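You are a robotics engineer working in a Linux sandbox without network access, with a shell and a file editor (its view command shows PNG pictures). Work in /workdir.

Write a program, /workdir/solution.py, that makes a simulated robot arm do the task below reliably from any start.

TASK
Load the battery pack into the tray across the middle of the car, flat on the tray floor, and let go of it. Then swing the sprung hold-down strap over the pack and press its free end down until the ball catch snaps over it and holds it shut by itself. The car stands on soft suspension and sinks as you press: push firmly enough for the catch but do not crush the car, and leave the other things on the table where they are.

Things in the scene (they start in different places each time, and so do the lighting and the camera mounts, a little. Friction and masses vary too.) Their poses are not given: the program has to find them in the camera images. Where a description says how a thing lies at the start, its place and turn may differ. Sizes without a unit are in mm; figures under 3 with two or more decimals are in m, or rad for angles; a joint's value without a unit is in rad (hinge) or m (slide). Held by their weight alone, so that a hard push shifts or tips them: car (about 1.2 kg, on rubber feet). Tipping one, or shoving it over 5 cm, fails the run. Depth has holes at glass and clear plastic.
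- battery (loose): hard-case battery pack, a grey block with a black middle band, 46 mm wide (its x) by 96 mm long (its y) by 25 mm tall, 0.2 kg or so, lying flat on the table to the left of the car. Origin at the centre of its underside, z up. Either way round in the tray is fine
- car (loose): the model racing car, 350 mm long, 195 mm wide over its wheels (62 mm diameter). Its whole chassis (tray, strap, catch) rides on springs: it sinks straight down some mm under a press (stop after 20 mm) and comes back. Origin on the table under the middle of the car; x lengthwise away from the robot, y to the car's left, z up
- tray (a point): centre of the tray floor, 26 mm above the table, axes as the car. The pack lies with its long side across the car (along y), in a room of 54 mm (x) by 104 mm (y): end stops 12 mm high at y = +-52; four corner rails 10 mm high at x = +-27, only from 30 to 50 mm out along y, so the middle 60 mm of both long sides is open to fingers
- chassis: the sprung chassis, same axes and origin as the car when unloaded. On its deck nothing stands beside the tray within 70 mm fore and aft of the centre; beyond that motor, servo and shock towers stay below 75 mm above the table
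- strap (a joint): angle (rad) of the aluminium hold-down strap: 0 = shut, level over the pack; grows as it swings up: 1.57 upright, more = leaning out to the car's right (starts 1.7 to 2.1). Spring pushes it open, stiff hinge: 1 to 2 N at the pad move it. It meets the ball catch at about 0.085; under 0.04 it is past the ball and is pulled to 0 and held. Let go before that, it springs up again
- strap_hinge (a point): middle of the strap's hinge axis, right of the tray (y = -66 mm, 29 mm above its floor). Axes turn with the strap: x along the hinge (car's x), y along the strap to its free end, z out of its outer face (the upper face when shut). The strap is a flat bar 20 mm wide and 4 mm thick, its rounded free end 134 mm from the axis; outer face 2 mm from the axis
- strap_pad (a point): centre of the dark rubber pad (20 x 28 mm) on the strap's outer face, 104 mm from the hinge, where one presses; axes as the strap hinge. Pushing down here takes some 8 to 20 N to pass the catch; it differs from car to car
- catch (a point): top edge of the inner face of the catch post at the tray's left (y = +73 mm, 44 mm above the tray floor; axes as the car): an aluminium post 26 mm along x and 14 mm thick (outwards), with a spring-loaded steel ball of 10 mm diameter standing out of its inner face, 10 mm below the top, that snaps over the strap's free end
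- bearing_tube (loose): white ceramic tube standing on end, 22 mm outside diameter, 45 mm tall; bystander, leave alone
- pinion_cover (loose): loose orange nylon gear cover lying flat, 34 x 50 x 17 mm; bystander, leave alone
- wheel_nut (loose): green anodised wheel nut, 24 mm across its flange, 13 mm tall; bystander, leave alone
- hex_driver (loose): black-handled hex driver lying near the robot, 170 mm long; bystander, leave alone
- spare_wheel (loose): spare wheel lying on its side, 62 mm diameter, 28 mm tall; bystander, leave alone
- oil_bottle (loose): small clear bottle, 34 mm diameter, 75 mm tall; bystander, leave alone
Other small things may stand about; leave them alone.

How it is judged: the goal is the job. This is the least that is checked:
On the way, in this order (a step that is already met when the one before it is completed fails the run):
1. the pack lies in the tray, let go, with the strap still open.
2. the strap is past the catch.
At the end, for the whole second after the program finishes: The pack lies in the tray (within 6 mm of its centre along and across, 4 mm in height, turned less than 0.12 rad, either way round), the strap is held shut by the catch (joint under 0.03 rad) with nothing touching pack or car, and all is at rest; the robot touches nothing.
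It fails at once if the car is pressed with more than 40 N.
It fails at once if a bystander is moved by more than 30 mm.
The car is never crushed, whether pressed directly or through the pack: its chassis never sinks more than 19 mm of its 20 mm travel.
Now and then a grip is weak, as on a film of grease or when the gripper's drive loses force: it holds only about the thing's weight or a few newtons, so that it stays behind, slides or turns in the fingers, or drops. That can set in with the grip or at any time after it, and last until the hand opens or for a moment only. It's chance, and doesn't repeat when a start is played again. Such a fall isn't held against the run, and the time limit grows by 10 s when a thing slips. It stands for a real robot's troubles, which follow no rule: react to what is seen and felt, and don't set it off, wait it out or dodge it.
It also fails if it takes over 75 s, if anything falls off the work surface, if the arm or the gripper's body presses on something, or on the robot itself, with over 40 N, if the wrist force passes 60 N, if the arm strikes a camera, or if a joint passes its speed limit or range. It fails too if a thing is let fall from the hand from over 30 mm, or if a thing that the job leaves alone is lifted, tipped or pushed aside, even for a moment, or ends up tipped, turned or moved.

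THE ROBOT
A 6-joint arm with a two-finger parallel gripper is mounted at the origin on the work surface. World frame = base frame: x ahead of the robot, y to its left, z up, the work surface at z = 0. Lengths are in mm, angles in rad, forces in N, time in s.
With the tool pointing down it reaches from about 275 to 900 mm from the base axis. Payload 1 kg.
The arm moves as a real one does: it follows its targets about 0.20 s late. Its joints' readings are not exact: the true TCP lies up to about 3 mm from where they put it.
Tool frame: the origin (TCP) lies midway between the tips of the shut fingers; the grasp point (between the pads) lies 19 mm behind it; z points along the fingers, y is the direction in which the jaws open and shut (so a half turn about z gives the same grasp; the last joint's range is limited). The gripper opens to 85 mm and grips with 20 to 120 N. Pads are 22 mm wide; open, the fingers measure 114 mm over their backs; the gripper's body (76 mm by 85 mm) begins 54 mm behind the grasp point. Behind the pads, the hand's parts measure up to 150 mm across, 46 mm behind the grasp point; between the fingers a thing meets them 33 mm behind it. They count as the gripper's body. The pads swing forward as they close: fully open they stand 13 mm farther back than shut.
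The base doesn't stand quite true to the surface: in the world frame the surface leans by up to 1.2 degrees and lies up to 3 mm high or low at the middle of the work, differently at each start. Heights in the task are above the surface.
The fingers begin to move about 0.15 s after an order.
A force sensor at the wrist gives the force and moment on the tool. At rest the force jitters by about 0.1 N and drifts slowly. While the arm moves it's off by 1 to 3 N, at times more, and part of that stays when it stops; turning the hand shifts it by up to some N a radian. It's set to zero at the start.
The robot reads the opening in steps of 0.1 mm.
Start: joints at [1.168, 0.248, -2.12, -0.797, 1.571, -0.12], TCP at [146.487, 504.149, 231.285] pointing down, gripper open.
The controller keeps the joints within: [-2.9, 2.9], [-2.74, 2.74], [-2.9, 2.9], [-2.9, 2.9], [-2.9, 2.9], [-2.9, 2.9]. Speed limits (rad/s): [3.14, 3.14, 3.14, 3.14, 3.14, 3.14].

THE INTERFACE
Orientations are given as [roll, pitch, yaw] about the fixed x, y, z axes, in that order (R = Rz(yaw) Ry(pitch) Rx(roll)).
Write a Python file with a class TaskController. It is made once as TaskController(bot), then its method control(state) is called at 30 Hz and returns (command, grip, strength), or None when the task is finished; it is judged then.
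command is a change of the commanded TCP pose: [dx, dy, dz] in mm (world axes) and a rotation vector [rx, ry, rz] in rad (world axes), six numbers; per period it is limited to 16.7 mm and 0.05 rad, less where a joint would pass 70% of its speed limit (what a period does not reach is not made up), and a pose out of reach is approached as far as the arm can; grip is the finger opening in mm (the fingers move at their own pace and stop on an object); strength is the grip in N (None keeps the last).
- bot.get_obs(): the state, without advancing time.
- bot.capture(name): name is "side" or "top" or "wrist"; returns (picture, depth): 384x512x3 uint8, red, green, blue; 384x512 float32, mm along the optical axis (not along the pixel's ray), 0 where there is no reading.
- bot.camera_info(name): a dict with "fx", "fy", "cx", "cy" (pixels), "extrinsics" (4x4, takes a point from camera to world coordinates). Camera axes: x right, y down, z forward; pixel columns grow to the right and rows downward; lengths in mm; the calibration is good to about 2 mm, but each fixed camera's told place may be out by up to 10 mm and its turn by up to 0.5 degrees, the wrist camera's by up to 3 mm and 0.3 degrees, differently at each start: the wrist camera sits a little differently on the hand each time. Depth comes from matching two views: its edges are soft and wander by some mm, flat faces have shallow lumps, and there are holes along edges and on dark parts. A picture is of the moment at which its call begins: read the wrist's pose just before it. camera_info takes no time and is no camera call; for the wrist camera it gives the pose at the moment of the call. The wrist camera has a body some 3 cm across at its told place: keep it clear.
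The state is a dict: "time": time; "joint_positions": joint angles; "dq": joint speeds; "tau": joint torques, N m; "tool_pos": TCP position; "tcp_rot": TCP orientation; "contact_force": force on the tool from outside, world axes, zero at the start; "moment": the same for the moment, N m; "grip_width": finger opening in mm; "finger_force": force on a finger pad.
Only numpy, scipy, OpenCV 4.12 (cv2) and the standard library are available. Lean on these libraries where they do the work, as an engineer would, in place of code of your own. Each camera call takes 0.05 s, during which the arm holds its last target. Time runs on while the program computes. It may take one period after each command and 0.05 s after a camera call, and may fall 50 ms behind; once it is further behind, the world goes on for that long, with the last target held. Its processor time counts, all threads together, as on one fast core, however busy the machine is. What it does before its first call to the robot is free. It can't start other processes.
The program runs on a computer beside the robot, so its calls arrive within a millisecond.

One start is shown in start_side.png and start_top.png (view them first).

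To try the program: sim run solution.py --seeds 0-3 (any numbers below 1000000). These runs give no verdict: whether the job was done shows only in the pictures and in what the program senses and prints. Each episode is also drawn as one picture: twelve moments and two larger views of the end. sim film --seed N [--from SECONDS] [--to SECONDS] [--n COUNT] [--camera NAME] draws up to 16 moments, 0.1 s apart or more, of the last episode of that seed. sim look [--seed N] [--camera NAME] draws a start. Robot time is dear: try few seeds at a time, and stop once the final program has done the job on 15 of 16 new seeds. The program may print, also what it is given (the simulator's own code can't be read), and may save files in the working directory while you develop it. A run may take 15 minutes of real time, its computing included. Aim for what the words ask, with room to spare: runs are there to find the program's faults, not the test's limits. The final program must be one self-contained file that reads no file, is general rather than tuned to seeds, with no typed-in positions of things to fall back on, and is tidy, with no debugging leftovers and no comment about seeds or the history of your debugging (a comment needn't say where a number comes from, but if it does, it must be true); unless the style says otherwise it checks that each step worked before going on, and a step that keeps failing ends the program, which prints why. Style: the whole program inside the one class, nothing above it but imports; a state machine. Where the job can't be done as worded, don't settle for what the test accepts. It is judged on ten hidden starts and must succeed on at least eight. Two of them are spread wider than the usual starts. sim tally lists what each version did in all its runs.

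View /workdir/start_side.png

View /workdir/start_top.png

```bash
cd /workdir; ls -la; sim --help; sim run --help; sim film --help; sim look --help; nproc; python3 -c "import matplotlib; print(matplotlib.__version__)"
```

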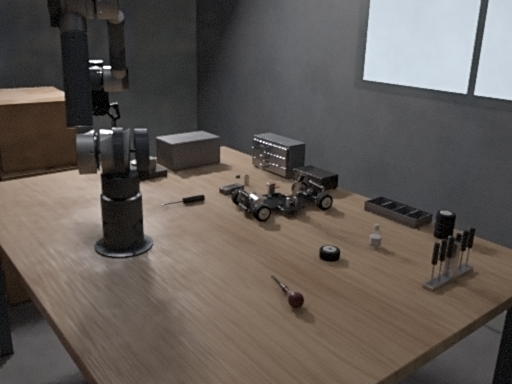

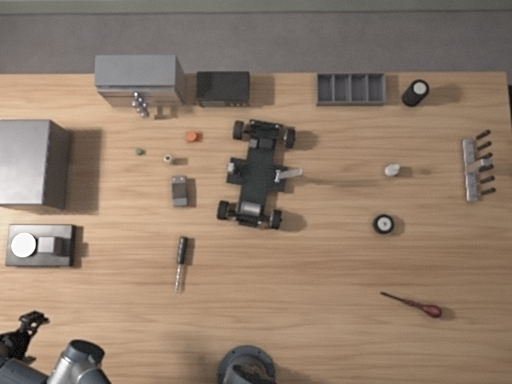

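```text
total 516
drwxr-xr-x  3 agent agent   4096 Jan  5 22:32 .
drwxr-xr-x 23 root  root    4096 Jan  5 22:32 ..
drwxr-xr-x  2 agent agent   4096 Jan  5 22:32 pics
-rw-r--r--  1 agent agent 258794 Jan  1  1970 start_side.png
-rw-r--r--  1 agent agent 250052 Jan  1  1970 start_top.png
usage: sim [-h] {run,look,film,tally} ...

positional arguments:
  {run,look,film,tally}

options:
  -h, --help            show this help message and exit
usage: sim run [-h] [--seeds SEEDS] [--film] program

positional arguments:
  program

options:
  -h, --help     show this help message and exit
  --seeds SEEDS
  --film
usage: sim film [-h] [--seed SEED] [--from START] [--to STOP] [--n N]
                [--camera CAMERA]

options:
  -h, --help       show this help message and exit
  --seed SEED
  --from START
  --to STOP
  --n N
  --camera CAMERA
usage: sim look [-h] [--seed SEED] [--camera CAMERA]

options:
  -h, --help       show this help message and exit
  --seed SEED
  --camera CAMERA
4
Traceback (most recent call last):
  File "<string>", line 1, in <module>
    import matplotlib; print(matplotlib.__version__)
    ^^^^^^^^^^^^^^^^^
ModuleNotFoundError: No module named 'matplotlib'
```

```bash
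cd /workdir; mkdir -p d; cat > probe.py <<'E'
import numpy as np, cv2, pickle, time
class TaskController:
    def __init__(s, bot):
        s.bot=bot
    def control(s, st):
        np.set_printoptions(precision=3,suppress=True)
        print(st)
        D={}
        for n in ('top','side','wrist'):
            ci=s.bot.camera_info(n); print(n,ci)
            D[n]=(ci,)+tuple(s.bot.capture(n))
        pickle.dump(D,open('d/p0.pkl','wb'))
        return None
E
time sim run probe.py --seeds 0; ls pics d; python3 -V
```

```text
seed 0: ran (1.45 s)
  peaks (forces smoothed over 0.04 s; joint_speed as a share of its limit): {'wrist_N': 0.59, 'joint_speed': 0.01}
  printed:
    {'time': 0.0, 'joint_positions': array([ 1.168,  0.253, -2.127, -0.791,  1.571, -0.12 ]), 'dq': array([-0.002,  0.015, -0.021,  0.019, -0.002,  0.   ]), 'tau': array([ -0.039, -21.422,  11.886,  -3.404,  -0.007,   0.002]), 'tool_pos': array([144.553, 499.649, 224.388]), 'tcp_rot': array([-3.139,  0.018,  1.288]), 'contact_force': array([0., 0., 0.]), 'moment': array([-0., -0.,  0.]), 'finger_force': 0.0, 'grip_width': 85.40400000000001}
    top {'fx': 403.1144686817937, 'fy': 403.1144686817937, 'cx': 259.81250588171963, 'cy': 194.75226137112077, 'extrinsics': array([[  -0.01 ,   -0.99 ,    0.137,  357.468],
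           [  -1.   ,    0.011,    0.008,  -67.108],
           [  -0.01 ,   -0.137,   -0.991, 1249.222],
           [   0.   ,    0.   ,    0.   ,    1.   ]])}
    side {'fx': 503.47229071170887, 'fy': 503.47229071170887, 'cx': 258.8098472773163, 'cy': 182.28813677626226, 'extrinsics': array([[    0.76 ,    -0.194,     0.621,  -565.175],
           [   -0.65 ,    -0.224,     0.726, -1318.115],
           [   -0.002,    -0.955,    -0.296,   624.917],
           [    0.   ,     0.   ,     0.   ,     1.   ]])}
    wrist {'fx': 357.88130276185734, 'fy': 357.88130276185734, 'cx': 248.95851350710635, 'cy': 193.99337411085452, 'extrinsics': array([[  0.96 ,  -0.265,  -0.087, 164.207],
           [ -0.279,  -0.914,  -0.294, 573.69 ],
           [ -0.002,   0.307,  -0.952, 365.184],
           [  0.   ,   0.   ,   0.   ,   1.   ]])}
1 run
d:
p0.pkl

pics:
Python 3.13.15

real	0m3.595s
user	0m0.019s
sys	0m0.011s
```

```bash
cd /workdir; cat > v.py <<'E'
import numpy as np, cv2, pickle
from scipy.spatial.transform import Rotation as R
np.set_printoptions(precision=3,suppress=True)
def cloud(ci,d):
    v,u=np.mgrid[:384,:512]
    P=np.stack([(u-ci['cx'])/ci['fx']*d,(v-ci['cy'])/ci['fy']*d,d],-1)
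    E=ci['extrinsics']; return P@E[:3,:3].T+E[:3,3]
def hv(ci,d,lo=-20,hi=100):
    z=cloud(ci,d)[...,2]
    c=cv2.applyColorMap(np.clip((z-lo)/(hi-lo)*255,0,255).astype('uint8'),cv2.COLORMAP_TURBO); c[d==0]=0
    return c
def pair(f,s=2,**k):
    ci,im,d=f[:3]
    return cv2.resize(np.hstack([im[...,::-1],hv(ci,d,**k)]),None,fx=s,fy=s,interpolation=cv2.INTER_CUBIC)
if __name__=='__main__':
    D=pickle.load(open('d/p0.pkl','rb'))
    cv2.imwrite('d/a.png',np.vstack([pair(D[n]) for n in ('top','wrist')]))
    T=np.eye(4);T[:3,:3]=R.from_euler('xyz',[-3.139,0.018,1.288]).as_matrix();T[:3,3]=[144.553, 499.649, 224.388]
    print(np.linalg.inv(T)@D['wrist'][0]['extrinsics'])
E
python3 v.py
```

View /workdir/d/a.png

```text
[[  -0.      -0.957   -0.29    74.038]
 [   1.      -0.       0.001   -2.156]
 [  -0.001   -0.29     0.957 -142.147]
 [   0.       0.       0.       1.   ]]
```

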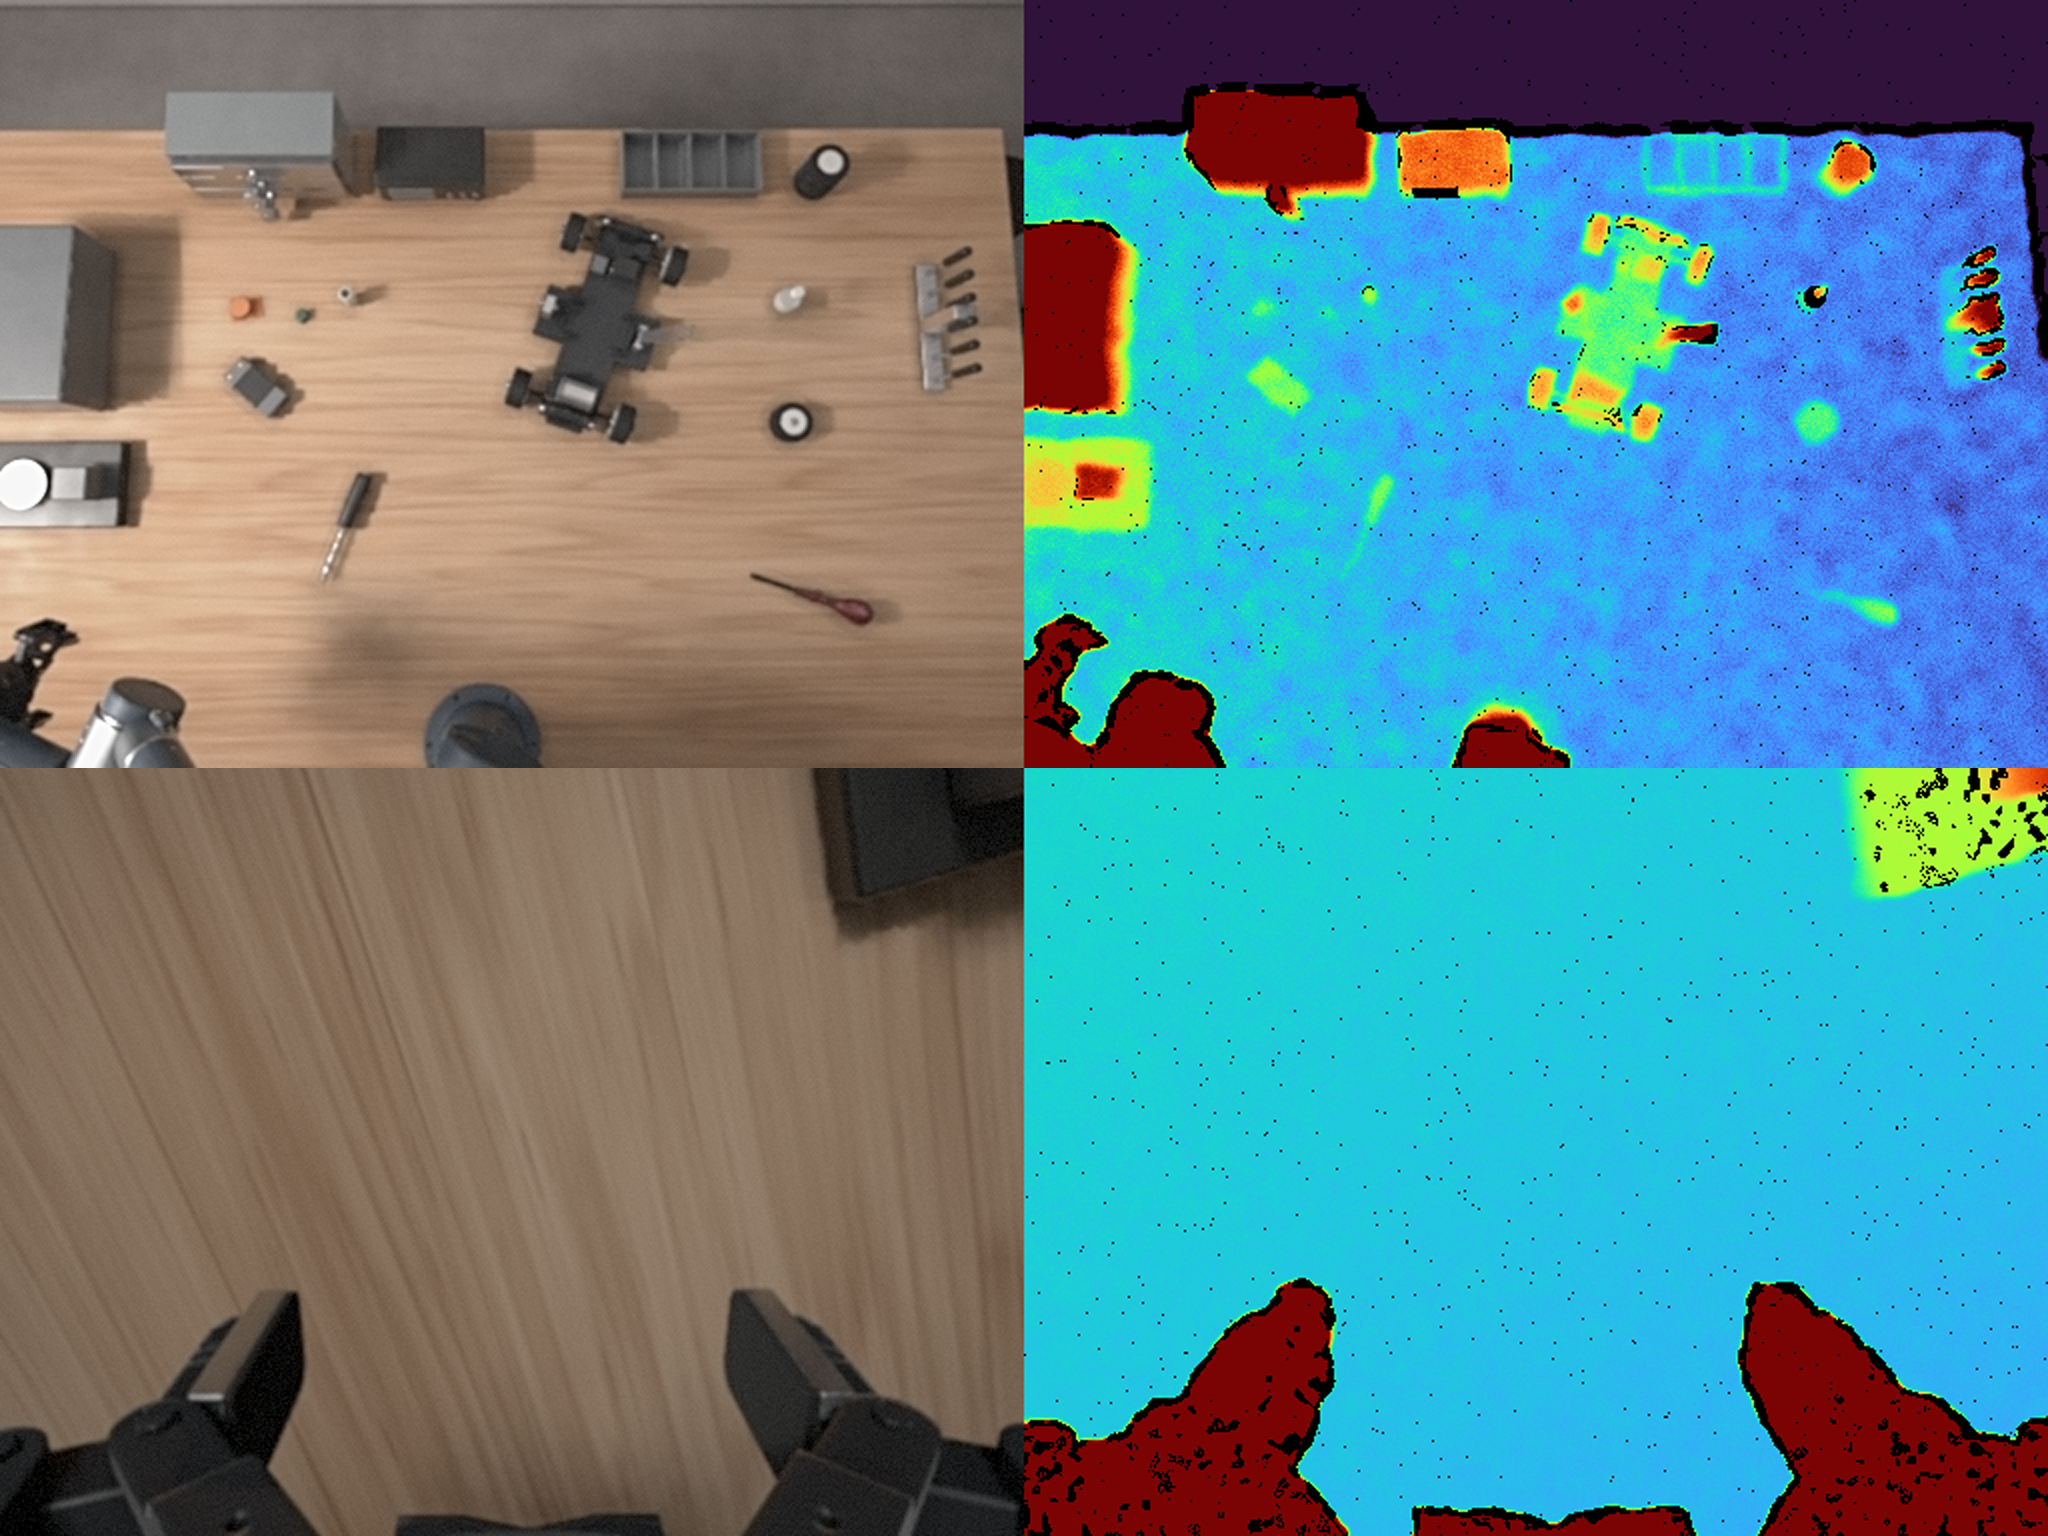

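```bash
cd /workdir; cat > probe.py <<'E'
import numpy as np, cv2, pickle, time
class TaskController:
    def __init__(s, bot):
        s.bot=bot
    def control(s, st):
        D={}
        for n in ('top','wrist'):
            ci=s.bot.camera_info(n)
            D[n]=(ci,)+tuple(s.bot.capture(n))+(st,)
        k='%.3f'%D['top'][0]['fx']; print(k)
        pickle.dump(D,open('d/t_%s.pkl'%k,'wb'))
        return None
E
sim run probe.py --seeds 1-9 | grep -v peaks; cat > a.py <<'E'
from v import *
import glob
L=[pickle.load(open(f,'rb')) for f in sorted(glob.glob('d/t_*'))]
ims=[D['top'][1][...,::-1] for D in L]
cv2.imwrite('d/a.png',np.vstack([np.hstack(ims[i:i+3]) for i in (0,3,6)]))
for D in L:
    ci,_,_,st=D['wrist']
    T=np.eye(4);T[:3,:3]=R.from_euler('xyz',st['tcp_rot']).as_matrix();T[:3,3]=st['tool_pos']
    X=np.linalg.inv(T)@ci['extrinsics']; print(X[:3,3],R.from_matrix(X[:3,:3]).as_euler('xyz',degrees=True),ci['fx'],ci['cx'],ci['cy'])
D=pickle.load(open('d/p0.pkl','rb'))
P=cloud(D['top'][0],D['top'][2]); print(P[163,298],P[193,128],P[120,312],P[207,285])
E
python3 a.py
```

View /workdir/d/a.png

```text
seed 1: ran (1.4 s)
  printed:
    403.114
seed 2: ran (1.4 s)
  printed:
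    403.114
seed 3: ran (1.4 s)
  printed:
    403.114
seed 4: ran (1.4 s)
  printed:
    403.114
seed 5: ran (1.4 s)
  printed:
    403.114
seed 6: ran (1.4 s)
  printed:
    403.114
seed 7: ran (1.4 s)
  printed:
    403.114
seed 8: ran (1.4 s)
  printed:
    403.114
seed 9: ran (1.4 s)
  printed:
    403.114
9 run
Traceback (most recent call last):
  File "/workdir/a.py", line 5, in <module>
    cv2.imwrite('d/a.png',np.vstack([np.hstack(ims[i:i+3]) for i in (0,3,6)]))
                                     ~~~~~~~~~^^^^^^^^^^^^
ValueError: need at least one array to concatenate
```

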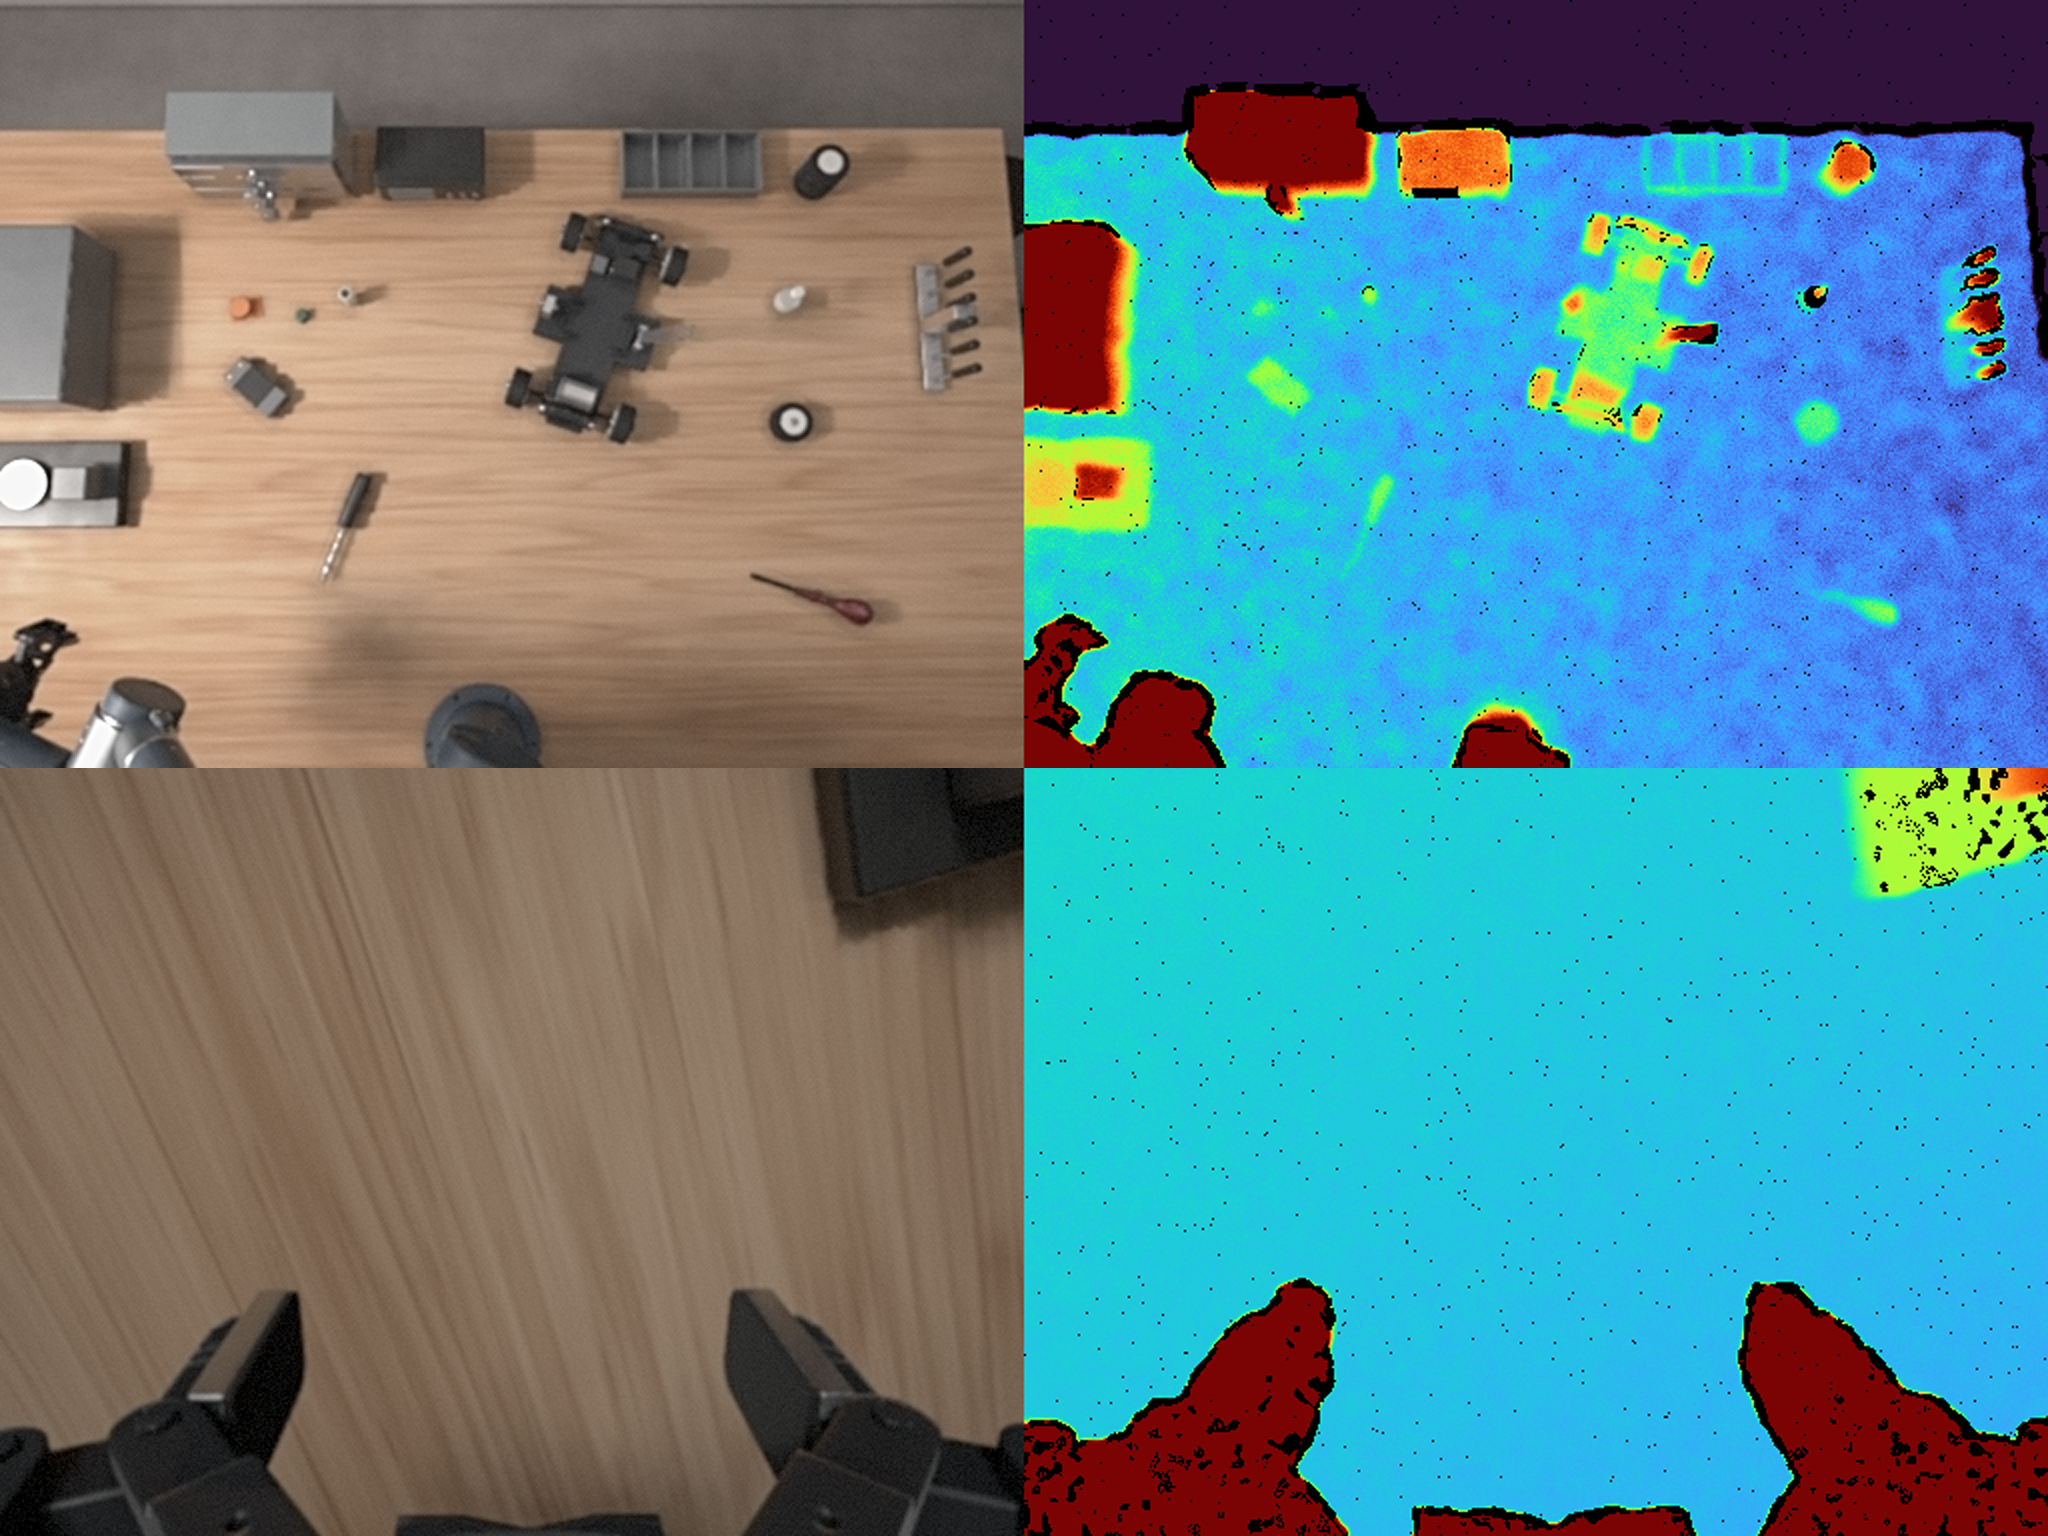

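```bash
cd /workdir; for i in 1 2 3 4 5 6 7 8 9 10 11 12; do sim look --seed $i --camera top; done; ls pics; python3 -c "
from v import *
D=pickle.load(open('d/p0.pkl','rb'))
P=cloud(D['top'][0],D['top'][2]); print(P[163,298],P[193,128],P[120,312],P[207,285])"
```

```text
picture: /workdir/pics/look_1.png
picture: /workdir/pics/look_2.png
picture: /workdir/pics/look_3.png
picture: /workdir/pics/look_4.png
picture: /workdir/pics/look_5.png
picture: /workdir/pics/look_6.png
picture: /workdir/pics/look_7.png
picture: /workdir/pics/look_8.png
picture: /workdir/pics/look_9.png
picture: /workdir/pics/look_10.png
picture: /workdir/pics/look_11.png
picture: /workdir/pics/look_12.png
look_1.png
look_10.png
look_11.png
look_12.png
look_2.png
look_3.png
look_4.png
look_5.png
look_6.png
look_7.png
look_8.png
look_9.png
[ 624.515 -176.31    26.771] [536.477 346.958  29.225] [ 757.147 -221.639   40.471] [ 485.019 -131.955   56.472]
```

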